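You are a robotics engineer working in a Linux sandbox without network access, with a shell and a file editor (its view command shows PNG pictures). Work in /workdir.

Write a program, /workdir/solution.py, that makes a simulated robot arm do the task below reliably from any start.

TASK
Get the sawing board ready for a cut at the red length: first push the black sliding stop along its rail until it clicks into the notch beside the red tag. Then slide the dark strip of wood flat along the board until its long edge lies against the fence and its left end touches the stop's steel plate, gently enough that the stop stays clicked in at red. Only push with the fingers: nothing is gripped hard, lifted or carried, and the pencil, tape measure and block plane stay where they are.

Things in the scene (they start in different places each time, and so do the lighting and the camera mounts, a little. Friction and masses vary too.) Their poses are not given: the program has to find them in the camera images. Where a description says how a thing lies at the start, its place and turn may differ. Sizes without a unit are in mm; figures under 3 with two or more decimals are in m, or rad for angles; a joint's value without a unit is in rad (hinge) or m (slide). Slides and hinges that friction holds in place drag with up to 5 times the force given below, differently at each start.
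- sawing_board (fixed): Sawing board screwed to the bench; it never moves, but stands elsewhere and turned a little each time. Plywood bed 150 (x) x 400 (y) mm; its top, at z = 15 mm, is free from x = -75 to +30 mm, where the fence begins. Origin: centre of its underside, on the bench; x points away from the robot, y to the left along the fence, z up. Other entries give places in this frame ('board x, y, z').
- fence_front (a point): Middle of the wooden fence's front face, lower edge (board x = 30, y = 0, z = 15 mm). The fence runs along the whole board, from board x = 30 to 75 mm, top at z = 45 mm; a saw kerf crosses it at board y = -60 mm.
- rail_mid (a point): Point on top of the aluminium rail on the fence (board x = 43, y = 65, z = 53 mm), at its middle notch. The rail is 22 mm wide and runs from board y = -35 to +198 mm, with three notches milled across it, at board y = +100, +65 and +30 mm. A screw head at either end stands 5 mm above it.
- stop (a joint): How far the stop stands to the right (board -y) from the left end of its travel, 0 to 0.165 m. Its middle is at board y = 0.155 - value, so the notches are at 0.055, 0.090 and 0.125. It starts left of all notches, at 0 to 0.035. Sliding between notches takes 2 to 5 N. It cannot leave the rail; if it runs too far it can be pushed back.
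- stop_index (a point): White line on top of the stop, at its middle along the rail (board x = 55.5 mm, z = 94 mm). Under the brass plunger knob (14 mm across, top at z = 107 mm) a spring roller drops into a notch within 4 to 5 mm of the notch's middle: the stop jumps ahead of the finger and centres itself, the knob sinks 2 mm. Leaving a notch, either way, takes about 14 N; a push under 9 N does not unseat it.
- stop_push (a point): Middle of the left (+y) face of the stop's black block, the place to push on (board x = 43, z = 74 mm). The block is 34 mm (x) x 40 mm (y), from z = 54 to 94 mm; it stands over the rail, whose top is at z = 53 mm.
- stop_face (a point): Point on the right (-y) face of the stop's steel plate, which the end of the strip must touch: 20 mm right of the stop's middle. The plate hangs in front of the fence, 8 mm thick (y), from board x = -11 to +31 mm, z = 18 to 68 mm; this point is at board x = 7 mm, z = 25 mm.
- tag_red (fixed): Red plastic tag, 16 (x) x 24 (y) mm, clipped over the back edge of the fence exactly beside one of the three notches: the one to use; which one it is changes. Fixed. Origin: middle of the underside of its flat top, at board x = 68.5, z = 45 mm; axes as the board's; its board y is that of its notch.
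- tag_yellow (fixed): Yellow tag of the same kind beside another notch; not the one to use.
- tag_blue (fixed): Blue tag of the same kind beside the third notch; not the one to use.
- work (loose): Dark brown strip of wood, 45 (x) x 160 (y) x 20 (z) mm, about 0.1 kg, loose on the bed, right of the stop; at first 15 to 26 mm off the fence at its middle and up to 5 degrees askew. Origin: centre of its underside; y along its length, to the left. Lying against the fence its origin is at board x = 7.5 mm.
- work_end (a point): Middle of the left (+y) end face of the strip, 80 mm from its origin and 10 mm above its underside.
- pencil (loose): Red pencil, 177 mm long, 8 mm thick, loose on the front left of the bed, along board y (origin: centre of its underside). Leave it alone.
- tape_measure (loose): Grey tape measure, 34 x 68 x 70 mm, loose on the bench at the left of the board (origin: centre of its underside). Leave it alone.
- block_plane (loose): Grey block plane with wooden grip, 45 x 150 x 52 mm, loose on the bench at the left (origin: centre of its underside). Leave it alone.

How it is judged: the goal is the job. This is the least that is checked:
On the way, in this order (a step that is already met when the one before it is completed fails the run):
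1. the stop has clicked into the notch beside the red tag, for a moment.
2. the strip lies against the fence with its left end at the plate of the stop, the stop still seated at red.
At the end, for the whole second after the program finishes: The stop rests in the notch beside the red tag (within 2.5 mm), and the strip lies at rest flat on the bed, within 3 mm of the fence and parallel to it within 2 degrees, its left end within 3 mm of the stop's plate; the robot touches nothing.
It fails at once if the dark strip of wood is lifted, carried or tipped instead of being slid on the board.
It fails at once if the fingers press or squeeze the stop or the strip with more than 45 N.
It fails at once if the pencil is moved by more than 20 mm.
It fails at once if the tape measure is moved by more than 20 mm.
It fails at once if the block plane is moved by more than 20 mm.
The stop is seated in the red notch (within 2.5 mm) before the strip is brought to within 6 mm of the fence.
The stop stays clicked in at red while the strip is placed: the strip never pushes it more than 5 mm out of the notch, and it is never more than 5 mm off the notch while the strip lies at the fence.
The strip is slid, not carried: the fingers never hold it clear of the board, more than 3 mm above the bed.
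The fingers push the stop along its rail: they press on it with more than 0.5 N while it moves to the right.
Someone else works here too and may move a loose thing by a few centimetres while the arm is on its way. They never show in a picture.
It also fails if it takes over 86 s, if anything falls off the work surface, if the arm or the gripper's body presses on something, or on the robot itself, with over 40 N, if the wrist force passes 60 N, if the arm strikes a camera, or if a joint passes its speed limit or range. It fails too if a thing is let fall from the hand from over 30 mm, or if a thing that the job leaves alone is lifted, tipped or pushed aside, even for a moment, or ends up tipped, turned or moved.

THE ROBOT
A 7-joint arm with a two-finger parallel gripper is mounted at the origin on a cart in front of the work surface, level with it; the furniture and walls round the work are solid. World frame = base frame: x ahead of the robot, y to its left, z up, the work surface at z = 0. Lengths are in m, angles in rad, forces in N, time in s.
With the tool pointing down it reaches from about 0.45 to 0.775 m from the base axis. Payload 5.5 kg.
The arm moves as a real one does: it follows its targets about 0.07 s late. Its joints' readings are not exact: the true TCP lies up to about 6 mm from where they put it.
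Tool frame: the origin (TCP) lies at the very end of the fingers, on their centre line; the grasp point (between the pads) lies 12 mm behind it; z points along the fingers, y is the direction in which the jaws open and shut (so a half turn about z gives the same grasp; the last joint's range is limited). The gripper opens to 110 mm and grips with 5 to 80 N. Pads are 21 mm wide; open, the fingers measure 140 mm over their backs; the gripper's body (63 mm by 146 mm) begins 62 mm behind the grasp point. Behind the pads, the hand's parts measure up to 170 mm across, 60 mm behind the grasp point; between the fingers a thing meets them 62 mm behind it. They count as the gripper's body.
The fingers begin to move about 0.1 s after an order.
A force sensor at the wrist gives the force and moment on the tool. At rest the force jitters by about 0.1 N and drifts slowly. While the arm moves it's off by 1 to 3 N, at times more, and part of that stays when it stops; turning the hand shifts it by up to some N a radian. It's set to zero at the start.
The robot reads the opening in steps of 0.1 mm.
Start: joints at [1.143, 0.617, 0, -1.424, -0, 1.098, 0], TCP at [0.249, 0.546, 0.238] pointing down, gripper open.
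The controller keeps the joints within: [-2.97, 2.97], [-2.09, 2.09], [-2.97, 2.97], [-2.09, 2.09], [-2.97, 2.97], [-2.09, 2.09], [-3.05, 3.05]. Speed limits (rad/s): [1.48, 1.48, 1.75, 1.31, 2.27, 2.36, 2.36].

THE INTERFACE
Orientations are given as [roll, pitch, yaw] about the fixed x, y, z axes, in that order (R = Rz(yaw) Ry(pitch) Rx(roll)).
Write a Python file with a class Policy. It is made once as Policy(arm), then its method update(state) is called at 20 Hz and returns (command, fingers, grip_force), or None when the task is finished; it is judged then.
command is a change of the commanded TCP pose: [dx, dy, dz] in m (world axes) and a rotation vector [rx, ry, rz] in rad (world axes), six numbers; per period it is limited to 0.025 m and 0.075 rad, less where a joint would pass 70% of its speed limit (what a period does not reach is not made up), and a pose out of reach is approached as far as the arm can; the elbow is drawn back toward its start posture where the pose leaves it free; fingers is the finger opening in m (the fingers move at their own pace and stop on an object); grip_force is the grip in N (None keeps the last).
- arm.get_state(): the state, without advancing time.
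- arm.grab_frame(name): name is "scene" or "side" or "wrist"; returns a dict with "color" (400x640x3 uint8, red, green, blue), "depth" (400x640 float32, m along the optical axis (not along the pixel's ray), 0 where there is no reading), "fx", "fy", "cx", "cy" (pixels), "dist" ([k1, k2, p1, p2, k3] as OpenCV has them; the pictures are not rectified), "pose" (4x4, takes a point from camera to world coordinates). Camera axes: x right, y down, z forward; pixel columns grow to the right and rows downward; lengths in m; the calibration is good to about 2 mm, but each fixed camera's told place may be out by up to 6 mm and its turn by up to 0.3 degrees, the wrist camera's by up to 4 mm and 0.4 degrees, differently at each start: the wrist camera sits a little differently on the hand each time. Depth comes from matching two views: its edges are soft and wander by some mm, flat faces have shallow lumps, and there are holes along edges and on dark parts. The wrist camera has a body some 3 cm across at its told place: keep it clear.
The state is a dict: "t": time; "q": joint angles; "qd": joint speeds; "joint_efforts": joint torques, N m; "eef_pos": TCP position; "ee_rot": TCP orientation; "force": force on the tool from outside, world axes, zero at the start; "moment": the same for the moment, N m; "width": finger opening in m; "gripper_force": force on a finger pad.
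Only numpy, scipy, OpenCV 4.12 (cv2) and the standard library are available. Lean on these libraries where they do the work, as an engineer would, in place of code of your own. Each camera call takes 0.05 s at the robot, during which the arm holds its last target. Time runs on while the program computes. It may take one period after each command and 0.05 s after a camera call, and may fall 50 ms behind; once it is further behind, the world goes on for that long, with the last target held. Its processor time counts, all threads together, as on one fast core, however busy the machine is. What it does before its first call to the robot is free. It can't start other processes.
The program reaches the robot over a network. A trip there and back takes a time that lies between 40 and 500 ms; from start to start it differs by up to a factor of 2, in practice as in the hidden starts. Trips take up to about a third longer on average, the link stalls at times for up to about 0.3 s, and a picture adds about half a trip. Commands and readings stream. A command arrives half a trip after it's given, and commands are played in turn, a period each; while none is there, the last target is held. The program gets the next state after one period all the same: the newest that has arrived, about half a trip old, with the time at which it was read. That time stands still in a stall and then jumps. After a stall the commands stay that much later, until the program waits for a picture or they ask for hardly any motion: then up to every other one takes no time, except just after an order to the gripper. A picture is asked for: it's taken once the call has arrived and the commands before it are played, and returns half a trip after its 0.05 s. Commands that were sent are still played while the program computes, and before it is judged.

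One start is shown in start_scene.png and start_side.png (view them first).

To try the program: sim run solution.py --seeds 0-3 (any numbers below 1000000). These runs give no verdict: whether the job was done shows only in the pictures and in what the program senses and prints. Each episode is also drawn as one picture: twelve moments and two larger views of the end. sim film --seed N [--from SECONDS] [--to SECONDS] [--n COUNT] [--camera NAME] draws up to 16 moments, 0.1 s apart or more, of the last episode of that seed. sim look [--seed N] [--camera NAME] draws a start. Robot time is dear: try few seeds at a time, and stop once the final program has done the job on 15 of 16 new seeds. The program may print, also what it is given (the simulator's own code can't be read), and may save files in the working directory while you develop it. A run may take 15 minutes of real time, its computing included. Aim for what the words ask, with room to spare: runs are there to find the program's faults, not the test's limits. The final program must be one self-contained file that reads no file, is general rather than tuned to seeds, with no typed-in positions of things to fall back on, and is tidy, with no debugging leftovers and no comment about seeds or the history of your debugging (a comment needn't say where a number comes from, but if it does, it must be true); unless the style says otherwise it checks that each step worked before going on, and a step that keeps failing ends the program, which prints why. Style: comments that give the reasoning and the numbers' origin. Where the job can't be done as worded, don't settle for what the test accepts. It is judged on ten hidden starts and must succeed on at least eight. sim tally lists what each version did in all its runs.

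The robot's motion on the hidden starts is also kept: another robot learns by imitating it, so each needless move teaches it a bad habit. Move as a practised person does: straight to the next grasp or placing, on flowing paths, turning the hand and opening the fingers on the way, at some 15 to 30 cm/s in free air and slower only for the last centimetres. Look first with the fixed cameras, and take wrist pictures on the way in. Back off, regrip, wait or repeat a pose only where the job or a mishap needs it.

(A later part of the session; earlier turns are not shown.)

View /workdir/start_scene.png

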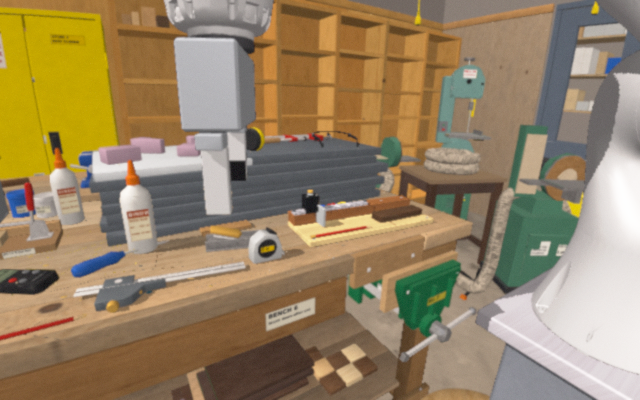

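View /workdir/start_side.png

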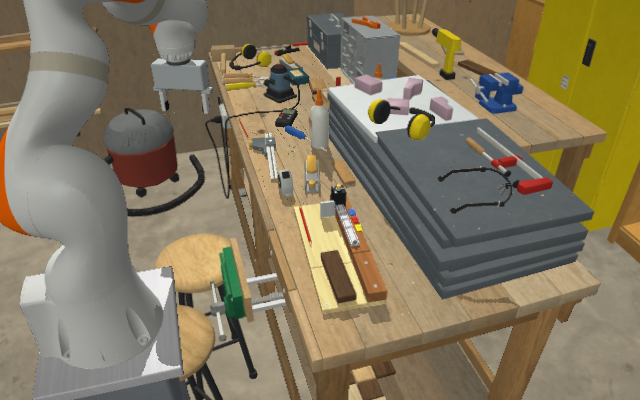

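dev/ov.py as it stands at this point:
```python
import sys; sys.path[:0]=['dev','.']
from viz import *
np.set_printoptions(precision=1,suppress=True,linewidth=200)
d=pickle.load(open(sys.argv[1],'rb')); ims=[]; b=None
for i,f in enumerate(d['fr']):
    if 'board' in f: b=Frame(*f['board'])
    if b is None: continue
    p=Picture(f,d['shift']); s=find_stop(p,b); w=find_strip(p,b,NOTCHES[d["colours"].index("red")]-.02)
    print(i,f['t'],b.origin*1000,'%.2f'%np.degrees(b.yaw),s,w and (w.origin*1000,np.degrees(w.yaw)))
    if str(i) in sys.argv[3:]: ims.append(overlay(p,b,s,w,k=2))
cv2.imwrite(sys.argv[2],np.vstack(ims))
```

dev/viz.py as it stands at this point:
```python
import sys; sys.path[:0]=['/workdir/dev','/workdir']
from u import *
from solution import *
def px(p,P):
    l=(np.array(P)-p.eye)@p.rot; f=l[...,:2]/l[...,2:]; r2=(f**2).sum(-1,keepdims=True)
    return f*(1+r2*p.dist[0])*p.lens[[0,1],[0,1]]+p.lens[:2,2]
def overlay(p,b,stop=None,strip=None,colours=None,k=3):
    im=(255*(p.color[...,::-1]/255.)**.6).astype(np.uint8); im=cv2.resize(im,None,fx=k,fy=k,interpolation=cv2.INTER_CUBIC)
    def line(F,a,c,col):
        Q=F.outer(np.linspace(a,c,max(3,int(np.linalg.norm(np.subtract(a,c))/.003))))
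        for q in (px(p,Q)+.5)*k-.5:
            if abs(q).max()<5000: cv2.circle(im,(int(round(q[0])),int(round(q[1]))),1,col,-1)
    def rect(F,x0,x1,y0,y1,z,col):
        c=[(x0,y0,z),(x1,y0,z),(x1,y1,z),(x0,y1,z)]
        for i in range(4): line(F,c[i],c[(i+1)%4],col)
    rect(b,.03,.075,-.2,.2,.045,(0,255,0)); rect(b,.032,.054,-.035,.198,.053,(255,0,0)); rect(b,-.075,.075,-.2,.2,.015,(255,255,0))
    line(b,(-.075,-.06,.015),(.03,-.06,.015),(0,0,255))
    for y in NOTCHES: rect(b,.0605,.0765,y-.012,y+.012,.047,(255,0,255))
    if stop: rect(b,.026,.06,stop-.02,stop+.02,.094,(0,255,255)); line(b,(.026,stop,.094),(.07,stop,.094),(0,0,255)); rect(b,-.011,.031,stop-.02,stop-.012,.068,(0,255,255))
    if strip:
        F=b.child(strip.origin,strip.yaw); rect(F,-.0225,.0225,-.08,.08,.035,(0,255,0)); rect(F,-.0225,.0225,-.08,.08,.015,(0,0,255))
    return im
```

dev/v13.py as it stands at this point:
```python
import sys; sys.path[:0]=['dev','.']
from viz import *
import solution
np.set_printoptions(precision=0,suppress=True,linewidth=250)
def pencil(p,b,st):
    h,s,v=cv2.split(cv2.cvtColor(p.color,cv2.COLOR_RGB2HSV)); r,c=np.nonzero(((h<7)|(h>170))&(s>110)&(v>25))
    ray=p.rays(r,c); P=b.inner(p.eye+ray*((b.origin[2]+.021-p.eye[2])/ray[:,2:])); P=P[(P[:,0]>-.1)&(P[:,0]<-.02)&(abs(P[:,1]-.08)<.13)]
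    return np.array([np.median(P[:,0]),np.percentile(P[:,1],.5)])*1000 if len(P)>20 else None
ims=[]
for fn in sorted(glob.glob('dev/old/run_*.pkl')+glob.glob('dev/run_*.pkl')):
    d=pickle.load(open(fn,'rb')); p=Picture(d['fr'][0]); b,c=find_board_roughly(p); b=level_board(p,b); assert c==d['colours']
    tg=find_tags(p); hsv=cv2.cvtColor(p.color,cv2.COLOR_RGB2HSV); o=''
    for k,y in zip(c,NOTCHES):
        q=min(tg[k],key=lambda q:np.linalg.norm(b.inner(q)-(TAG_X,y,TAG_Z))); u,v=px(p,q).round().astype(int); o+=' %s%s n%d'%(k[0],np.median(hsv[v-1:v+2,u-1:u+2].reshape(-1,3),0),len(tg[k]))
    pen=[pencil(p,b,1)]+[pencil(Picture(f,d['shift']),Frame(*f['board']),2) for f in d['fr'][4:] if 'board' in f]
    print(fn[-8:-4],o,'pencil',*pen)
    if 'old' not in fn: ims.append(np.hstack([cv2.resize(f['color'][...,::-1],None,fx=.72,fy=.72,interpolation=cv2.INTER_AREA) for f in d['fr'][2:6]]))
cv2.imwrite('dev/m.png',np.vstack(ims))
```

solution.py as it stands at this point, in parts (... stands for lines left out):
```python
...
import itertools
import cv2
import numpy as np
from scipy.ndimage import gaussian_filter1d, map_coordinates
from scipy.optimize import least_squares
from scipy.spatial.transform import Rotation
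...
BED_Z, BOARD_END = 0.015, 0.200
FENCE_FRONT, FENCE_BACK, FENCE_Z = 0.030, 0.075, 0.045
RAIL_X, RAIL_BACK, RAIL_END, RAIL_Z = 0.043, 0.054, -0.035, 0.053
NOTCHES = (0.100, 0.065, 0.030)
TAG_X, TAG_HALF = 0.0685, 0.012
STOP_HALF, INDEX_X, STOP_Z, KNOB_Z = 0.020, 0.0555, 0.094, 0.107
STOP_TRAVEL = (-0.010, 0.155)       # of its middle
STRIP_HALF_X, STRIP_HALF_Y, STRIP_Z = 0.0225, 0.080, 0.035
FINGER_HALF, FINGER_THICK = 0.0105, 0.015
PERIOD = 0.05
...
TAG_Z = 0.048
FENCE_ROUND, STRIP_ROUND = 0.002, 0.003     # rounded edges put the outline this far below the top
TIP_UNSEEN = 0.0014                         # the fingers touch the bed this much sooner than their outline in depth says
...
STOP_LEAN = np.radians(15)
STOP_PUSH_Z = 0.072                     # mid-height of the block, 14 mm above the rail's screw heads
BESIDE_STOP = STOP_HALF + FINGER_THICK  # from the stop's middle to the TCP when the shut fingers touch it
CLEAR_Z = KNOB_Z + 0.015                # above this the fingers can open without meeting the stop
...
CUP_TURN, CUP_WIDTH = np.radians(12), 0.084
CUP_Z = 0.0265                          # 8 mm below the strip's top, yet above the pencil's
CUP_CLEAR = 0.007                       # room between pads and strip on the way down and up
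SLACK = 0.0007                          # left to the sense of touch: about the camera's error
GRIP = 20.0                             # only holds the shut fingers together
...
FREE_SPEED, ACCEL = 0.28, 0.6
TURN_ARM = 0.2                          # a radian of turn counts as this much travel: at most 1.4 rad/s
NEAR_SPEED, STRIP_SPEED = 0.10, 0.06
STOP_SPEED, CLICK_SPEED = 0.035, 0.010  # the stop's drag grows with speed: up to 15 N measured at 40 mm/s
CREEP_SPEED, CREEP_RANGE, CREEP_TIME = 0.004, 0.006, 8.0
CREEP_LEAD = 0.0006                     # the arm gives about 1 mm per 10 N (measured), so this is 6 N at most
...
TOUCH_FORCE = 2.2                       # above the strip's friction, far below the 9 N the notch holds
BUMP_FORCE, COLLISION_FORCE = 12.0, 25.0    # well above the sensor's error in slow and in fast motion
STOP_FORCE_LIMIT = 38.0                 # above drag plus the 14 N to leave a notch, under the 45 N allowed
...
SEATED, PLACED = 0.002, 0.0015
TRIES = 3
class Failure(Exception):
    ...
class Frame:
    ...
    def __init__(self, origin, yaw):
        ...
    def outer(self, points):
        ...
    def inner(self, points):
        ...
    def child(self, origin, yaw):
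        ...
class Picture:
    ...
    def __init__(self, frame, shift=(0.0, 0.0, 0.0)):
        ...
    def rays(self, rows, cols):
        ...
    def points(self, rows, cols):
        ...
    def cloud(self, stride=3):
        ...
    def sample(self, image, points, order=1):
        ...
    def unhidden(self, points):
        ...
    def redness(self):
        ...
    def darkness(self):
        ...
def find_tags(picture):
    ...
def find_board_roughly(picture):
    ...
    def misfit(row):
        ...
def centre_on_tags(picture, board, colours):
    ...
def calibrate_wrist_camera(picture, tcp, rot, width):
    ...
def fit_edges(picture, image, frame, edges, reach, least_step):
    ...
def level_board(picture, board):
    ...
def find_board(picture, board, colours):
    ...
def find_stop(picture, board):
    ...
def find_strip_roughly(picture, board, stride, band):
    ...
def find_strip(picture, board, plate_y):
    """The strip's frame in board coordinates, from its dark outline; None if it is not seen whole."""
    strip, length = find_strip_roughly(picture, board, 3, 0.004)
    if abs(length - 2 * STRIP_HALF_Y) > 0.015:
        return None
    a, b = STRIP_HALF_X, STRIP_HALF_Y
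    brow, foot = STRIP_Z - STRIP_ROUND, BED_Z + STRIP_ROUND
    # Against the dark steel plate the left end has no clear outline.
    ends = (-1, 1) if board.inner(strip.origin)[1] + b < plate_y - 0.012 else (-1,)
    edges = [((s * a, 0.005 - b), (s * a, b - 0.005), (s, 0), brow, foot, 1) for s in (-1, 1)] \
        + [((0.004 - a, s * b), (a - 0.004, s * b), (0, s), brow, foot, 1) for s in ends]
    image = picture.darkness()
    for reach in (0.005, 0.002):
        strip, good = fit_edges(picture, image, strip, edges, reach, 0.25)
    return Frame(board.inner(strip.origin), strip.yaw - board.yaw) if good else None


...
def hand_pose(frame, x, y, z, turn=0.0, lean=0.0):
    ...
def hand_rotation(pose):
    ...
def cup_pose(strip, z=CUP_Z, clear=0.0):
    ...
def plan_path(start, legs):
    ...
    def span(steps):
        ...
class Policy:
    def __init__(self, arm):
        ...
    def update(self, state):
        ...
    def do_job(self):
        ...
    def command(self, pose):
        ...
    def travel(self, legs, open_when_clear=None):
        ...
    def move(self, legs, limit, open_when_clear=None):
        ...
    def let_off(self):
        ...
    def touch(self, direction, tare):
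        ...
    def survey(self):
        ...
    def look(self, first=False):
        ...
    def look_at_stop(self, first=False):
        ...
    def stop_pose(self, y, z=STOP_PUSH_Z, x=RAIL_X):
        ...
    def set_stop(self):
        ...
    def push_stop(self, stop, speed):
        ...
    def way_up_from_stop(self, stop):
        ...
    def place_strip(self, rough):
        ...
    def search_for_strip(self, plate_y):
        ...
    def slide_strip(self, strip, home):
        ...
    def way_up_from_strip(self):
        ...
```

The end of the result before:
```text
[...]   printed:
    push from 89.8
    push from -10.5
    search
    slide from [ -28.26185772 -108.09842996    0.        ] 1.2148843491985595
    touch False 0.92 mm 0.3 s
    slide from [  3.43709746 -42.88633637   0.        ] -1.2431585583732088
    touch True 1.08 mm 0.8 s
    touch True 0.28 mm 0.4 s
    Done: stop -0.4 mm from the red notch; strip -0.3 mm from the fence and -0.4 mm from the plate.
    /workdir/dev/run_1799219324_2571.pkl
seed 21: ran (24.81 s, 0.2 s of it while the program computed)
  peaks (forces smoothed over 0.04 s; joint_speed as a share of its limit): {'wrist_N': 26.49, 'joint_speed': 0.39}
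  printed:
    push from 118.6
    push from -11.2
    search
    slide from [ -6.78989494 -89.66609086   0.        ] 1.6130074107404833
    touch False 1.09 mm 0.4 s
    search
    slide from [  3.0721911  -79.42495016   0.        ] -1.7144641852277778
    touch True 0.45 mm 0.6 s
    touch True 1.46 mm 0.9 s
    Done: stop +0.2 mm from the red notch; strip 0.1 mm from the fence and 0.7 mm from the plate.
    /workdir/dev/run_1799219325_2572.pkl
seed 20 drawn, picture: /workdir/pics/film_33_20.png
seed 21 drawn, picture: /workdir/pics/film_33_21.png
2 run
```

```bash
cd /workdir; python3 dev/ov.py dev/run_1799219325_2572.pkl dev/m.png 7 9; python3 - <<'E'
import sys; sys.path[:0]=['dev','.']
from viz import *
import solution
d=pickle.load(open('dev/run_1799219325_2572.pkl','rb')); f=d['fr'][7]; p=Picture(f,d['shift']); b=Frame(*f['board'])
s,l=find_strip_roughly(p,b,3,.004); print(b.inner(s.origin),np.degrees(s.yaw-b.yaw),l)
o=solution.fit_edges
def fe(*a):
    r=o(*a); print(b.inner(r[0].origin),np.degrees(r[0].yaw-b.yaw),r[1]); return r
solution.fit_edges=fe; print(find_strip(p,b,.01))
for fn in glob.glob('dev/run_*.pkl'):
    d=pickle.load(open(fn,'rb')); B=Frame(*d['fr'][-1]['board'])
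    F=np.array([s['force']@B.matrix for s,_ in d['log']]); P=B.inner([s['eef_pos'] for s,_ in d['log']]); print(abs(F[P[:,2]<.04]).max(0))
E
```

View /workdir/dev/m.png

```text
2 2.9667 [594.1 142.3   2.9] -4.00 0.14863284937892984 None
3 8.1333 [593.2 141.8   2.6] -3.92 0.018751070634004215 None
4 11.3167 [592.6 141.8   2.6] -3.92 0.029748046251689572 None
5 13.2833 [590.8 141.2   1.9] -3.89 None None
6 14.525 [592.3 140.9   2. ] -3.93 None (array([ -6.8, -89.7,   0. ]), np.float64(1.6130074107404833))
7 17.9583 [592.4 141.7   2.2] -3.90 0.030021605129611433 None
8 18.975 [592.3 140.9   2. ] -3.95 0.030811413121664317 (array([  3.1, -79.4,   0. ]), np.float64(-1.7144641852277778))
9 23.3833 [592.4 141.7   2.1] -3.89 0.0302222079505804 (array([  7.6, -70.7,   0. ]), np.float64(-0.08580944929947974))
[ 0.0036194  -0.07355499  0.        ] -1.4193272804903536 0.1730288057132218
[ 0.00327656 -0.07354366  0.        ] -1.787170330928163 False
[ 0.00328    -0.07254953  0.        ] -1.8435711522645293 False
None
[5.02139341 3.6365961  3.3263744 ]
[4.07273441 4.00166745 2.63688825]
```

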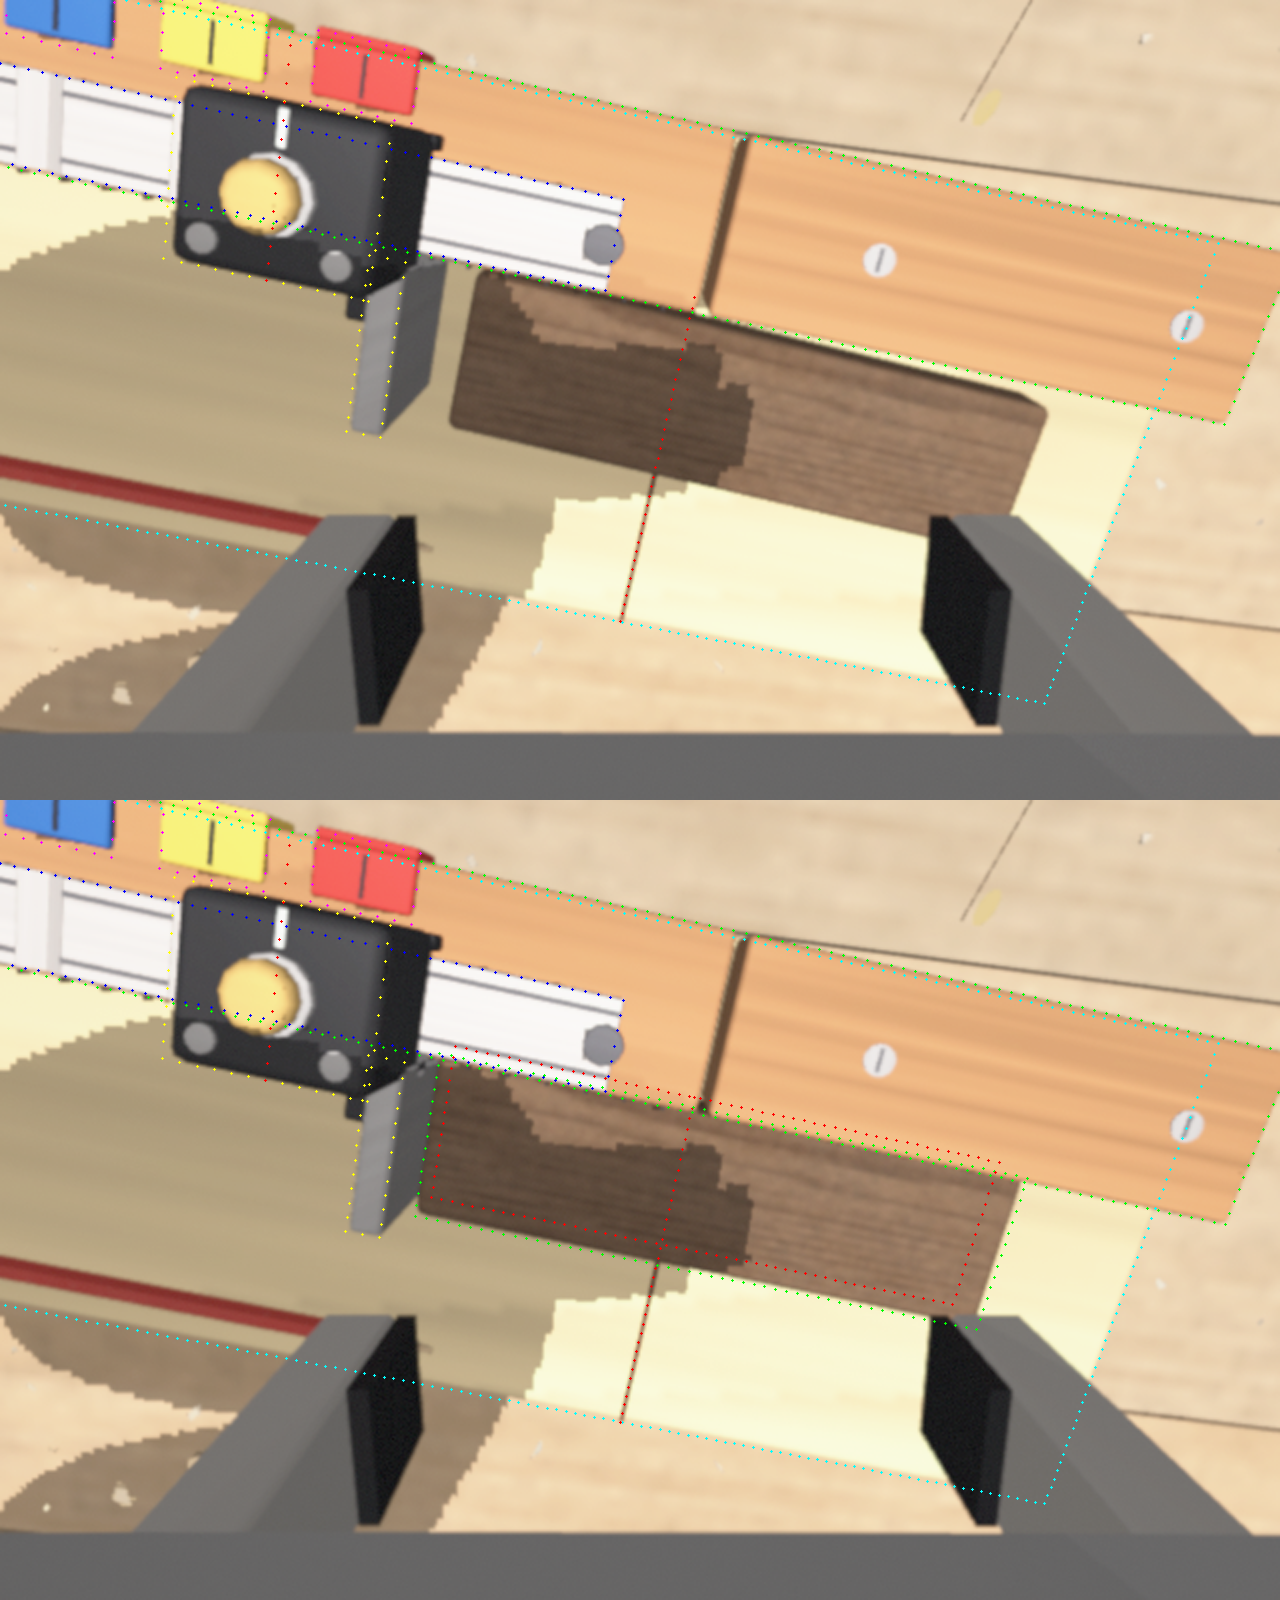

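```bash
cd /workdir; python3 - <<'E'
s=open('solution.py').read()
s=s.replace("""    if abs(length - 2 * STRIP_HALF_Y) > 0.015:
        return None
""","""    if not -0.015 < length - 2 * STRIP_HALF_Y < 0.025:
        return None
    # In depth the left end may merge with the plate, so the patch is measured from its right end.
    strip = strip.child((0, STRIP_HALF_Y - STRIP_ROUND / 2 - length / 2, 0), 0)
""")
open('solution.py','w').write(s)
E
python3 - <<'E'
import sys; sys.path[:0]=['dev','.']
from viz import *
np.set_printoptions(precision=1,suppress=True)
for fn in sorted(glob.glob('dev/old/run_*.pkl')+glob.glob('dev/run_*.pkl')):
    d=pickle.load(open(fn,'rb')); red=NOTCHES[d['colours'].index('red')]; o=[]
    assert find_board_roughly(Picture(d['fr'][0]))[1]==d['colours']
    for f in d['fr'][3:]:
        if 'board' not in f: continue
        p=Picture(f,d['shift']); b=Frame(*f['board'])
        if p.rot[2,2]<-.99: continue
        w=find_strip(p,b,red-.02); o.append(w and (*(w.origin[:2]*1000).round(1).tolist(),round(float(np.degrees(w.yaw)),1)))
    print(fn[-8:-4],red,o)
E
cat solution.py; awk 'length>120' solution.py
```

```text
1247 0.065 [(-14.8, -102.9, -3.8), (7.8, -34.3, -0.1)]
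1249 0.1 [(-26.5, -109.3, -0.1), (7.8, 0.6, -0.1)]
1342 0.1 []
1336 0.065 [(-18.5, -94.6, 0.1), (7.9, -35.1, -0.1)]
1338 0.03 [(-35.6, -105.2, 4.9), (7.6, -69.5, 0.0)]
1341 0.065 [(-11.4, -110.3, -2.2), (7.6, -35.2, -0.1)]
1370 0.065 [(-15.6, -94.4, -3.9), (7.4, -35.1, -0.0)]
1378 0.03 []
1728 0.1 [(-25.4, -100.7, 4.6), (7.5, 0.4, -0.1)]
1729 0.03 [(-8.7, -69.4, 0.0), (7.9, -69.5, -0.0)]
1733 0.1 [(-23.6, -95.1, 3.0), (7.8, 0.4, -0.1)]
1730 0.065 [(-12.0, -97.2, -3.8), (7.5, -35.0, -0.1)]
1760 0.065 [(-30.5, -104.9, -1.8), (7.6, -34.4, -0.0)]
1763 0.03 [(-40.7, -107.9, 0.4), (7.4, -70.2, -0.2)]
2393 0.065 [(-40.1, -106.8, 1.0), (7.7, -35.3, 0.0)]
2395 0.03 [(-41.9, -108.1, 0.3), (7.7, -69.6, 0.1)]
2398 0.1 [(-13.1, -103.5, -3.7), (7.8, 0.4, -0.1)]
2399 0.065 [(-25.3, -101.4, -2.4), (7.7, -34.8, 0.1)]
2426 0.03 [(-40.4, -108.2, -2.6), (7.7, -69.7, -0.0)]
2429 0.03 [(-12.6, -69.8, -4.3), (7.9, -69.5, -0.0)]
2435 0.03 [(-8.3, -105.3, 4.5), (7.2, -70.1, -0.1)]
2431 0.065 [(-16.3, -90.6, -3.9), (7.5, -34.7, 0.0)]
2571 0.065 [None, (-28.3, -108.1, 1.2), (3.4, -42.9, -1.2), (7.9, -34.6, -0.0)]
2572 0.03 [None, (-6.8, -89.7, 1.6), (3.0, -80.4, -1.9), (3.1, -79.4, -1.7), (7.6, -70.7, -0.1)]
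"""Set the sawing board's stop at the red notch, then slide the strip to fence and stop.

The side camera finds the board roughly; the wrist camera, calibrated against the fingers it
sees, measures board, stop and strip on the way in. The shut fingers push the stop. The open
fingers then cup the strip's front right corner (one on the long edge, one on the end) and slide
it home in one stroke, finding the last millimetres by touch.

Units are m, rad, N, s. "Board" coordinates are those of the task description.
"""
import itertools

import cv2
import numpy as np
from scipy.ndimage import gaussian_filter1d, map_coordinates
from scipy.optimize import least_squares
from scipy.spatial.transform import Rotation

# ---- Sizes from the task description, board coordinates ----
BED_Z, BOARD_END = 0.015, 0.200
FENCE_FRONT, FENCE_BACK, FENCE_Z = 0.030, 0.075, 0.045
RAIL_X, RAIL_BACK, RAIL_END, RAIL_Z = 0.043, 0.054, -0.035, 0.053
NOTCHES = (0.100, 0.065, 0.030)
TAG_X, TAG_HALF = 0.0685, 0.012
STOP_HALF, INDEX_X, STOP_Z, KNOB_Z = 0.020, 0.0555, 0.094, 0.107
STOP_TRAVEL = (-0.010, 0.155)       # of its middle
STRIP_HALF_X, STRIP_HALF_Y, STRIP_Z = 0.0225, 0.080, 0.035
FINGER_HALF, FINGER_THICK = 0.0105, 0.015
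PERIOD = 0.05

# ---- Measured with the robot ----
TAG_Z = 0.048
FENCE_ROUND, STRIP_ROUND = 0.002, 0.003     # rounded edges put the outline this far below the top
TIP_UNSEEN = 0.0014                         # the fingers touch the bed this much sooner than their outline in depth says

# ---- How the hand is held ----
# The jaws lie along the board, which keeps the wide side of the hand away from whatever stands
# behind the fence. The wrist camera is then on the far side; leaning the hand back by the camera's
# own tilt keeps it over the fence, looking straight down.
STOP_LEAN = np.radians(15)
STOP_PUSH_Z = 0.072                     # mid-height of the block, 14 mm above the rail's screw heads
BESIDE_STOP = STOP_HALF + FINGER_THICK  # from the stop's middle to the TCP when the shut fingers touch it
CLEAR_Z = KNOB_Z + 0.015                # above this the fingers can open without meeting the stop
# Turned by CUP_TURN and opened to CUP_WIDTH, one pad's edge meets the strip's long side at its
# middle (82 mm from the end) and the other meets the end 17 mm in. That is 5 mm on the robot's
# side of the centre line, so pushing there swings the leading end toward the fence.
CUP_TURN, CUP_WIDTH = np.radians(12), 0.084
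CUP_Z = 0.0265                          # 8 mm below the strip's top, yet above the pencil's
CUP_CLEAR = 0.007                       # room between pads and strip on the way down and up
SLACK = 0.0007                          # left to the sense of touch: about the camera's error
GRIP = 20.0                             # only holds the shut fingers together

# ---- Speeds ----
FREE_SPEED, ACCEL = 0.28, 0.6
TURN_ARM = 0.2                          # a radian of turn counts as this much travel: at most 1.4 rad/s
NEAR_SPEED, STRIP_SPEED = 0.10, 0.06
STOP_SPEED, CLICK_SPEED = 0.035, 0.010  # the stop's drag grows with speed: up to 15 N measured at 40 mm/s
CREEP_SPEED, CREEP_RANGE, CREEP_TIME = 0.004, 0.006, 8.0
CREEP_LEAD = 0.0006                     # the arm gives about 1 mm per 10 N (measured), so this is 6 N at most

# ---- Forces ----
TOUCH_FORCE = 2.2                       # above the strip's friction, far below the 9 N the notch holds
BUMP_FORCE, COLLISION_FORCE = 12.0, 25.0    # well above the sensor's error in slow and in fast motion
STOP_FORCE_LIMIT = 38.0                 # above drag plus the 14 N to leave a notch, under the 45 N allowed

# ---- Accepted errors, inside the 2.5 mm (stop) and 3 mm (strip) that the task allows ----
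SEATED, PLACED = 0.002, 0.0015
TRIES = 3


class Failure(Exception):
    """A step cannot be completed; the message says why."""


class Frame:
    """An upright frame: an origin and a turn about z, given in its parent frame."""

    def __init__(self, origin, yaw):
        self.origin, self.yaw = np.array(origin, float), float(yaw)
        self.rot = Rotation.from_euler("z", self.yaw)
        self.matrix = self.rot.as_matrix()

    def outer(self, points):
        return np.asarray(points) @ self.matrix.T + self.origin

    def inner(self, points):
        return (np.asarray(points) - self.origin) @ self.matrix

    def child(self, origin, yaw):
        return Frame(self.outer(origin), self.yaw + yaw)


class Picture:
    """One camera frame with its point cloud in world coordinates."""

    def __init__(self, frame, shift=(0.0, 0.0, 0.0)):
        self.color, self.depth = frame["color"], frame["depth"]
        self.lens = np.array([[frame["fx"], 0, frame["cx"]], [0, frame["fy"], frame["cy"]], [0, 0, 1]])
        self.dist = np.asarray(frame["dist"], float)
        self.rot = frame["pose"][:3, :3]
        self.eye = frame["pose"][:3, 3] + self.rot @ shift

    def rays(self, rows, cols):
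        """World directions of pixels, scaled to unit depth."""
        pixels = np.stack([cols, rows], -1).astype(float).reshape(-1, 1, 2)
        flat = cv2.undistortPoints(pixels, self.lens, self.dist).reshape(-1, 2)
        return flat @ self.rot[:, :2].T + self.rot[:, 2]

    def points(self, rows, cols):
        return self.eye + self.rays(rows, cols) * self.depth[rows, cols, None]

    def cloud(self, stride=3):
        rows, cols = np.nonzero(self.depth[::stride, ::stride])
        return self.points(rows * stride, cols * stride)

    def sample(self, image, points, order=1):
        """Values of an image at world points; NaN outside the picture."""
        local = (points - self.eye) @ self.rot
        flat = local[..., :2] / local[..., 2:]
        r2 = (flat ** 2).sum(-1, keepdims=True)
        pixels = flat * (1 + r2 * (self.dist[0] + r2 * self.dist[1])) * self.lens[[0, 1], [0, 1]] + self.lens[:2, 2]
        return map_coordinates(image, [pixels[..., 1], pixels[..., 0]], order=order, cval=np.nan)

    def unhidden(self, points):
        """Whether world points lie in the picture with nothing in front of them."""
        seen = self.sample(self.depth, points, order=0)
        return (seen == 0) | (seen > (points - self.eye) @ self.rot[:, 2] - 0.012)

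    def redness(self):
        """Log of red over green, which the arm's shadow hardly changes."""
        return cv2.log((self.color[..., 0] + np.float32(4)) / (self.color[..., 1] + np.float32(4)))

    def darkness(self):
        return -cv2.log(cv2.cvtColor(self.color, cv2.COLOR_RGB2GRAY) + np.float32(4))


# ---------------------------------------------------------------- perception

def find_tags(picture):
    """For each tag colour, the centres of all whole patches of it at about the tags' height."""
    hue, sat, val = cv2.split(cv2.cvtColor(picture.color, cv2.COLOR_RGB2HSV))
    # Glare washes the tags out, so it is mainly hue and height that tell them from the wood.
    masks = {"red": ((hue < 7) | (hue > 168)) & (sat > 90),
             "yellow": (hue > 18) & (hue < 42) & (sat > 110),
             "blue": (hue > 95) & (hue < 135) & (sat > 60)}
    tags = {}
    for colour, mask in masks.items():
        rows, cols = np.nonzero(mask & (val > 30) & (picture.depth > 0))
        points = picture.points(rows, cols) if len(rows) else np.zeros((0, 3))
        # Only what lies within the arm's reach counts.
        keep = (abs(points[:, 2] - TAG_Z) < 0.022) & (np.hypot(points[:, 0], points[:, 1]) < 0.9)
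        rows, cols, points = rows[keep], cols[keep], points[keep]
        patches = np.zeros(mask.shape, np.uint8)
        patches[rows, cols] = 1
        _, labels, stats, _ = cv2.connectedComponentsWithStats(patches)
        labels, tags[colour] = labels[rows, cols], []
        for k in np.nonzero(stats[1:, cv2.CC_STAT_AREA] >= 5)[0] + 1:
            left, _, width, _, area = stats[k]
            centre = np.median(points[labels == k], axis=0)
            size = area * (np.linalg.norm(centre - picture.eye) / picture.lens[0, 0]) ** 2
            if size > 4e-5 and left > 0 and left + width < mask.shape[1]:     # a tenth of a tag
                tags[colour].append(centre)
    return tags


def find_board_roughly(picture):
    """The board's frame and the tags' colours from left to right; None if there is no row of tags."""
    def misfit(row):
        left, middle, right = (centre for _, centre in row)
        return abs(np.linalg.norm(left - right) - (NOTCHES[0] - NOTCHES[2])) \
            + np.linalg.norm((left + right) / 2 - middle)

    tags = find_tags(picture)
    rows = [sorted(zip(tags, three), key=lambda tag: -tag[1][1]) for three in itertools.product(*tags.values())]
    row = min(rows, key=misfit, default=None)
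    if row is None or misfit(row) > 0.025:
        return None
    centres = np.array([centre for _, centre in row])
    middle, along = centres.mean(axis=0), centres[0] - centres[2]
    cloud = picture.cloud(2)
    # The row of tags is short; the whole length of the fence's top gives the direction better.
    for margin in (0.05, 0.03, 0.03):
        board = Frame(middle, np.arctan(-along[0] / along[1])).child((-TAG_X, -NOTCHES[1], -TAG_Z), 0)
        x, y, z = board.inner(cloud).T
        top = (abs(x - (FENCE_FRONT + FENCE_BACK) / 2) < margin) & (y > -BOARD_END) & (y < NOTCHES[0]) \
            & (abs(z - FENCE_Z - 0.006) < 0.011)
        if top.sum() < 30:
            return None
        along = cv2.fitLine(cloud[top, :2].astype(np.float32), cv2.DIST_L2, 0, 1e-4, 1e-3)[:2, 0]
    return board, [colour for colour, _ in row]


def centre_on_tags(picture, board, colours):
    """Shift the board's frame onto those of its tags that are in view."""
    tags, shifts = find_tags(picture), []
    for colour, y in zip(colours, NOTCHES):
        errors = [board.inner(centre) - (TAG_X, y, TAG_Z) for centre in tags[colour]]
        error = min(errors, key=np.linalg.norm, default=None)
        if error is not None and np.linalg.norm(error) < 0.04:
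            shifts.append(error)
    return board.child(np.mean(shifts, axis=0), 0) if shifts else board


def calibrate_wrist_camera(picture, tcp, rot, width):
    """The shift (camera axes) that puts the open fingers, as seen, where the robot has them."""
    near = ((picture.depth > 0) & (picture.depth < 0.17)).astype(np.uint8)
    rows, cols = np.nonzero(cv2.morphologyEx(near, cv2.MORPH_OPEN, np.ones((3, 3), np.uint8)))
    tool = rot.as_matrix()
    points = (picture.points(rows, cols) - tcp) @ tool
    face = (abs(points[:, 0] + FINGER_HALF) < 0.006) & (abs(points[:, 2] + 0.02) < 0.012) \
        & (abs(abs(points[:, 1]) - width / 2 - FINGER_THICK / 2) < 0.006)
    if face.sum() < 200:
        raise Failure("the wrist camera does not see the fingers")
    face_x = np.median(points[face, 0])
    # Depth is smeared at edges, so the outline is taken where the rays meet the fingers' flat face.
    eye, rays = (picture.eye - tcp) @ tool, picture.rays(rows, cols) @ tool
    with np.errstate(divide="ignore", invalid="ignore"):
        flat = eye + rays * ((face_x - eye[0]) / rays[:, :1])
    backs, tips = [], []
    for side in (-1, 1):
        finger = flat[(side * flat[:, 1] > width / 4) & (abs(flat[:, 2]) < 0.02)]
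        beside_tip = finger[abs(finger[:, 2] + 0.009) < 0.004]
        back = side * np.percentile(side * beside_tip[:, 1], 98)
        backs.append(back)
        tips.append(np.percentile(finger[abs(side * (back - finger[:, 1]) - 0.006) < 0.004, 2], 98))
    shift = -np.array([face_x + FINGER_HALF, np.mean(backs), np.mean(tips) + TIP_UNSEEN])
    return picture.rot.T @ tool @ shift


def fit_edges(picture, image, frame, edges, reach, least_step):
    """Move a frame (x, y, yaw) by up to about reach, until its edges lie on the steps in an image.

    An edge is (start, end, outward normal, z of top, z of foot, sign); going outward the image falls
    if sign is +1. Each edge is probed every 6 mm. Returns the new frame and whether enough of the
    probes in view agree with it, both across and along.
    """
    across = np.arange(-reach - 0.002, reach + 0.002, 0.00025)
    eye = frame.inner(picture.eye)
    places, normals, offsets, in_view = [], [], [], np.zeros(2)
    for start, end, normal, top, foot, sign in edges:
        start, end, normal = np.array(start), np.array(end), np.array([*normal, 0.0])
        count = max(2, round(np.linalg.norm(end - start) / 0.006))
        # Where the side face is in view, the outline is at its foot.
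        z = foot if (eye[:2] - start) @ normal[:2] > 0 else top
        line = np.linspace([*start, z], [*end, z], count * 6).reshape(count, 6, 3)
        profiles = picture.sample(image, frame.outer(line[:, :, None] + across[:, None] * normal)).mean(axis=1)
        falls = -sign * gaussian_filter1d(profiles, 2.5, axis=1, order=1, mode="nearest")
        centres = line.mean(axis=1)
        visible = np.isfinite(falls).all(axis=1) & picture.unhidden(frame.outer(centres + 0.002 * normal)) \
            & picture.unhidden(frame.outer(centres - 0.002 * normal + (0, 0, top - z)))
        in_view += abs(normal[:2]) * visible.sum()
        for centre, fall in zip(centres[visible], falls[visible]):
            k = 8 + np.argmax(fall[8:-8])
            peak = np.maximum(fall[k - 6:k + 7], 0)
            if peak.sum() > least_step:
                places.append(centre)
                normals.append(normal)
                offsets.append(np.average(across[k - 6:k + 7], weights=peak ** 2))
    if not offsets:
        return frame, False
    places, normals, offsets = np.array(places), np.array(normals), np.array(offsets)
    model = np.column_stack([normals[:, :2], np.cross(places, normals)[:, 2]])
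    move = np.zeros(3)
    for scale in (reach / 2, 0.0005):     # probes misled by a shadow count for less and less
        move = least_squares(lambda m: (model @ m - offsets) / scale, move, lambda m: model / scale,
< truncated lines 289-378 >
...ROUND
    # Against the dark steel plate the left end has no clear outline.
    ends = (-1, 1) if board.inner(strip.origin)[1] + b < plate_y - 0.012 else (-1,)
    edges = [((s * a, 0.005 - b), (s * a, b - 0.005), (s, 0), brow, foot, 1) for s in (-1, 1)] \
        + [((0.004 - a, s * b), (a - 0.004, s * b), (0, s), brow, foot, 1) for s in ends]
    image = picture.darkness()
    for reach in (0.005, 0.002):
        strip, good = fit_edges(picture, image, strip, edges, reach, 0.25)
    return Frame(board.inner(strip.origin), strip.yaw - board.yaw) if good else None


# ---------------------------------------------------------------- motion

def hand_pose(frame, x, y, z, turn=0.0, lean=0.0):
    """A hand pose (x, y, z, yaw, lean) in the world; at zero turn the jaws lie along the frame's y."""
    return np.array([*frame.outer((x, y, z)), frame.yaw + turn, lean])


def hand_rotation(pose):
    return Rotation.from_euler("ZY", [pose[3], np.pi - pose[4]])


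def cup_pose(strip, z=CUP_Z, clear=0.0):
    """The hand pose that puts one pad's edge on the strip's front side and the other on its right end."""
    cos, sin = np.cos(CUP_TURN), np.sin(CUP_TURN)
    x = -STRIP_HALF_X - FINGER_HALF * cos + CUP_WIDTH / 2 * sin
    y = -STRIP_HALF_Y - FINGER_HALF * sin + CUP_WIDTH / 2 * cos
    return hand_pose(strip, x - clear, y - clear, z, CUP_TURN)


def plan_path(start, legs):
    """Poses, one per period, along legs (pose, speed, radius of the corner at its end), rest to rest."""
    def span(steps):
        # Turning counts as travel, so that it too is limited in speed and acceleration.
        return np.linalg.norm(steps * (1, 1, 1, TURN_ARM, TURN_ARM), axis=-1)

    corners = [start] + [pose for pose, _, _ in legs]
    path, caps = [start], [0.0]
    for i, (corner, speed, radius) in enumerate(legs):
        entry = leave = corner
        if i + 1 < len(legs):
            before, after = path[-1] - corner, corners[i + 2] - corner
            entry = corner + before * min(radius / max(span(before), 1e-9), 1.0)
            leave = corner + after * min(radius / max(span(after), 1e-9), 0.6)
        u = np.linspace(0, 1, 41)[1:, None]
        path.extend(path[-1] + u * (entry - path[-1]))
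        path.extend((1 - u) ** 2 * entry + 2 * u * (1 - u) * corner + u ** 2 * leave)
        caps.extend([speed] * len(u))
        caps.extend(np.linspace(speed, legs[min(i + 1, len(legs) - 1)][1], len(u)))
    path, caps = np.array(path), np.array(caps)
    keep = np.r_[True, span(np.diff(path, axis=0)) > 1e-8]
    path, speeds = path[keep], caps[keep]
    if len(path) < 3:
        return corners[-1:]

    steps = np.diff(path, axis=0)
    lengths = span(steps)
    bends = span(np.diff(steps / lengths[:, None], axis=0)) / ((lengths[1:] + lengths[:-1]) / 2)
    speeds[1:-1] = np.minimum(speeds[1:-1], np.sqrt(ACCEL / np.maximum(bends, 1e-6)))
    speeds[-1] = 0.0
    for i in range(len(lengths)):
        speeds[i + 1] = min(speeds[i + 1], np.sqrt(speeds[i] ** 2 + 2 * ACCEL * lengths[i]))
    for i in reversed(range(len(lengths))):
        speeds[i] = min(speeds[i], np.sqrt(speeds[i + 1] ** 2 + 2 * ACCEL * lengths[i]))
    times = np.r_[0, np.cumsum(2 * lengths / (speeds[1:] + speeds[:-1]))]
    ticks = np.arange(0, times[-1] + 2 * PERIOD, PERIOD)
    poses = np.column_stack([np.interp(ticks, times, column) for column in path.T])
    return (poses[1:] + poses[:-1]) / 2     # averaging neighbours softens the jerk


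class Policy:
    def __init__(self, arm):
        self.arm = arm
        self.steps = self.do_job()

    def update(self, state):
        self.state = state
        try:
            return next(self.steps, None)
        except Failure as failure:
            print("Giving up:", failure)
            return None

    def do_job(self):
        strip = self.survey()
        yield from self.set_stop()
        yield from self.place_strip(strip)

    # ---- commands ----

    def command(self, pose):
        rot = hand_rotation(pose)
        change = np.r_[pose[:3] - self.pose[:3], (rot * self.rot.inv()).as_rotvec()]
        self.pose, self.rot = pose, rot
        return change, self.width, GRIP

    def travel(self, legs, open_when_clear=None):
        """A move through free air, where any large force is a collision."""
        if not (yield from self.move(legs, COLLISION_FORCE, open_when_clear)):
            raise Failure("the hand ran into something")

    def move(self, legs, limit, open_when_clear=None):
        """Follow legs as in plan_path. Returns False, with the load let off, if the force passes the limit."""
        for pose in plan_path(self.pose, legs):
            if np.linalg.norm(self.state["force"]) > limit:
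                yield from self.let_off()
                return False
            if open_when_clear and pose[2] > self.board.origin[2] + CLEAR_Z:
                self.width = open_when_clear
            yield self.command(pose)
        return True

    def let_off(self):
        """Go back to where the last reading was taken, and a little further along the force."""
        force = self.state["force"]
        target = np.r_[self.state["eef_pos"] + 0.002 * force / np.linalg.norm(force), self.pose[3:]]
        for pose in plan_path(self.pose, [(target, NEAR_SPEED, 0)]):
            yield self.command(pose)

    def touch(self, direction, tare):
        """Creep along a world direction until something resists. Returns whether it did.

        The command never leads the last reading by more than CREEP_LEAD, so however late the
        readings come, the arm's stiffness cannot build up more than a few newtons.
        """
        start, pushes = self.pose, [0.0]
        for _ in range(round(CREEP_TIME / PERIOD)):
            reached = (self.state["eef_pos"] - start[:3]) @ direction
            pushes.append((tare - self.state["force"]) @ direction)
            if pushes[-1] > TOUCH_FORCE and pushes[-2] > TOUCH_FORCE / 2:
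                yield self.command(start + np.r_[direction, 0, 0] * (reached - CREEP_LEAD / 3))
                return True
            if reached > CREEP_RANGE:
                break
            ordered = (self.pose - start)[:3] @ direction
            step = np.clip(reached + CREEP_LEAD - ordered, 0, CREEP_SPEED * PERIOD)
            yield self.command(self.pose + np.r_[direction, 0, 0] * step)
        return False

    # ---- looking ----

    def survey(self):
        """Before moving: find the board in the side camera and calibrate the wrist camera.

        Returns the strip's rough frame.
        """
        for _ in range(TRIES):
            picture = Picture(self.arm.grab_frame("side"))
            found = find_board_roughly(picture)
            if found is not None:
                self.board, self.colours = level_board(picture, found[0]), found[1]
                strip, _ = find_strip_roughly(picture, self.board, 2, 0.008)
                if strip is not None:
                    break
        else:
            raise Failure("the side camera does not find the three tags and the strip")
        self.red = NOTCHES[self.colours.index("red")]
        self.rot, self.width = Rotation.from_euler("xyz", self.state["ee_rot"]), self.state["width"]
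        tool_x = self.rot.apply((1, 0, 0))
        self.pose = np.r_[self.state["eef_pos"], np.arctan2(-tool_x[1], -tool_x[0]), 0.0]
        self.camera_shift = calibrate_wrist_camera(Picture(self.arm.grab_frame("wrist")),
                                                   self.pose[:3], self.rot, self.width)
        return strip

    def look(self, first=False):
        """Take a wrist picture and update the board's frame from it."""
        for attempt in range(TRIES):
            picture = Picture(self.arm.grab_frame("wrist"), self.camera_shift)
            # The side camera's estimate may be 2 cm out, too far for the search for edges.
            guess = centre_on_tags(picture, self.board, self.colours) if first or attempt else self.board
            board = find_board(picture, guess, self.colours)
            if board is not None:
                self.board, self.state = board, self.arm.get_state()
                return picture
        raise Failure("the wrist camera does not find the fence")

    def look_at_stop(self, first=False):
        """Returns the stop's board y and the picture that shows it."""
        for _ in range(TRIES):
            picture = self.look(first)
            stop = find_stop(picture, self.board)
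            if stop is not None:
                return stop, picture
        raise Failure("the wrist camera does not find the stop")

    # ---- the stop ----

    def stop_pose(self, y, z=STOP_PUSH_Z, x=RAIL_X):
        return hand_pose(self.board, x, y, z, lean=STOP_LEAN)

    def set_stop(self):
        self.width = 0.0
        # From here the camera sees the tags and the stop wherever it starts, and the way down is short.
        view = self.stop_pose(STOP_TRAVEL[1] + BESIDE_STOP + 0.005, 0.140, RAIL_X - 0.02)
        yield from self.travel([(view, FREE_SPEED, 0)])
        stop, _ = self.look_at_stop(first=True)
        for attempt in range(TRIES):
            yield from self.push_stop(stop, STOP_SPEED / (1 + attempt))
            stop, _ = self.look_at_stop()
            if abs(stop - self.red) < SEATED:
                return
        raise Failure(f"the stop stays {abs(stop - self.red) * 1000:.1f} mm from the red notch")

    def push_stop(self, stop, speed):
        side = np.sign(stop - self.red)
        _, here, height = self.board.inner(self.pose[:3])
        ready = stop + side * (BESIDE_STOP + 0.010)
        legs = []
        if height > KNOB_Z:
            legs += [(self.stop_pose(ready, KNOB_Z - 0.005), FREE_SPEED, 0.02),
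                     (self.stop_pose(ready), NEAR_SPEED, 0.008)]
        elif side * (here - stop) < 0:      # it ran too far: step over it to push it back
            legs += self.way_up_from_stop(stop)
            legs += [(self.stop_pose(ready, CLEAR_Z + 0.015), FREE_SPEED, 0.02),
                     (self.stop_pose(ready), NEAR_SPEED, 0.008)]
        # The roller pulls the stop the last 4 mm. The finger slows there to let it jump ahead, and
        # ends just short of the notch so that it does not hold the stop off centre.
        end = self.red + side * (BESIDE_STOP + 0.0005)
        legs += [(self.stop_pose(end + side * min(0.003, abs(stop - self.red) / 2)), speed, 0),
                 (self.stop_pose(end), CLICK_SPEED, 0)]
        yield from self.move(legs, STOP_FORCE_LIMIT)

    def way_up_from_stop(self, stop):
        _, here, _ = self.board.inner(self.pose[:3])
        away = here + np.sign(here - stop) * 0.005
        return [(self.stop_pose(away, STOP_PUSH_Z + 0.005), NEAR_SPEED, 0.005),
                (self.stop_pose(away, CLEAR_Z + 0.015), FREE_SPEED, 0.03)]

    # ---- the strip ----

    def place_strip(self, rough):
        plate_y = self.red - STOP_HALF
        home = np.array([FENCE_FRONT - STRIP_HALF_X, plate_y - STRIP_HALF_Y])
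        # The strip is measured as late as possible, from just above it, in case someone has moved it.
        # If it lay in the way of the plate, the plate has taken it along.
        y = min(self.board.inner(rough.origin)[1], home[1])
        view = hand_pose(self.board, -0.030, y - 0.012, 0.100, CUP_TURN)
        yield from self.travel(self.way_up_from_stop(self.red) + [(view, FREE_SPEED, 0)], CUP_WIDTH)
        strip = find_strip(self.look(), self.board, plate_y)
        for _ in range(TRIES):
            if strip is None:
                strip = yield from self.search_for_strip(plate_y)
            yield from self.slide_strip(strip, home)
            # From here the stop and the whole strip are in view, and the hand is clear of both.
            view = hand_pose(self.board, 0.0, self.red - 0.085, 0.135, CUP_TURN)
            yield from self.travel(self.way_up_from_strip() + [(view, FREE_SPEED, 0)])
            stop, picture = self.look_at_stop()
            if abs(stop - self.red) > SEATED:
                raise Failure("the stop has left the red notch")
            strip = find_strip(picture, self.board, plate_y)
            if strip is not None:
                gaps = home - strip.origin[:2] + (STRIP_HALF_Y * abs(strip.yaw), 0)
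                if abs(gaps).max() < PLACED:
                    print(f"Done: stop {(stop - self.red) * 1000:+.1f} mm from the red notch; strip "
                          f"{gaps[0] * 1000:.1f} mm from the fence and {gaps[1] * 1000:.1f} mm from the plate.")
                    return
        raise Failure("the strip does not come to lie against fence and plate")

    def search_for_strip(self, plate_y):
        """Rise until the whole bed to the right of the stop is in view."""
        view = hand_pose(self.board, -0.020, (plate_y - BOARD_END) / 2, 0.190, CUP_TURN)
        yield from self.travel([(view, FREE_SPEED, 0)])
        for _ in range(TRIES):
            strip = find_strip(self.look(), self.board, plate_y)
            if strip is not None:
                return strip
        raise Failure("the wrist camera does not find the strip")

    def slide_strip(self, strip, home):
        """One stroke: down beside the strip's corner, slanting to the fence, and along it to the plate."""
        if strip.origin[1] > home[1] + 0.004:
            raise Failure("the strip lies in front of the plate, where it cannot be pushed to the fence")
        board, tare = self.board, self.state["force"]       # read at rest, touching nothing
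        x, y = goal = home - SLACK
        start_x, start_y = np.minimum(strip.origin[:2], goal)
        start = board.child((start_x, start_y, 0), strip.yaw)
        # Mostly toward the fence first, which takes the leading corner away from the pencil.
        meet_y = start_y + 0.6 * min(y - start_y, x - start_x)
        legs = [(cup_pose(start, STRIP_Z + 0.015, CUP_CLEAR), FREE_SPEED, 0.015),
                (cup_pose(start, CUP_Z, CUP_CLEAR), NEAR_SPEED, 0.005),
                (cup_pose(start), STRIP_SPEED, 0.003),
                (cup_pose(board.child((x, meet_y, 0), 0)), STRIP_SPEED, 0.015),
                (cup_pose(board.child((x, y, 0), 0)), STRIP_SPEED, 0)]
        # After a bump or a missed touch, the picture taken next decides what is left to do.
        if (yield from self.move(legs, BUMP_FORCE)) and (yield from self.touch(board.matrix[:, 0], tare)):
            yield from self.touch(board.matrix[:, 1], tare)

    def way_up_from_strip(self):
        """Off the strip sideways first: rising while they touch it, the pads would lift it."""
        x, y, z = self.board.inner(self.pose[:3]) - (CUP_CLEAR, CUP_CLEAR, 0)
        return [(hand_pose(self.board, x, y, z, CUP_TURN), STRIP_SPEED, 0.004),
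                (hand_pose(self.board, x, y, z + 0.045, CUP_TURN), FREE_SPEED, 0.025)]
TIP_UNSEEN = 0.0014                         # the fingers touch the bed this much sooner than their outline in depth says
```

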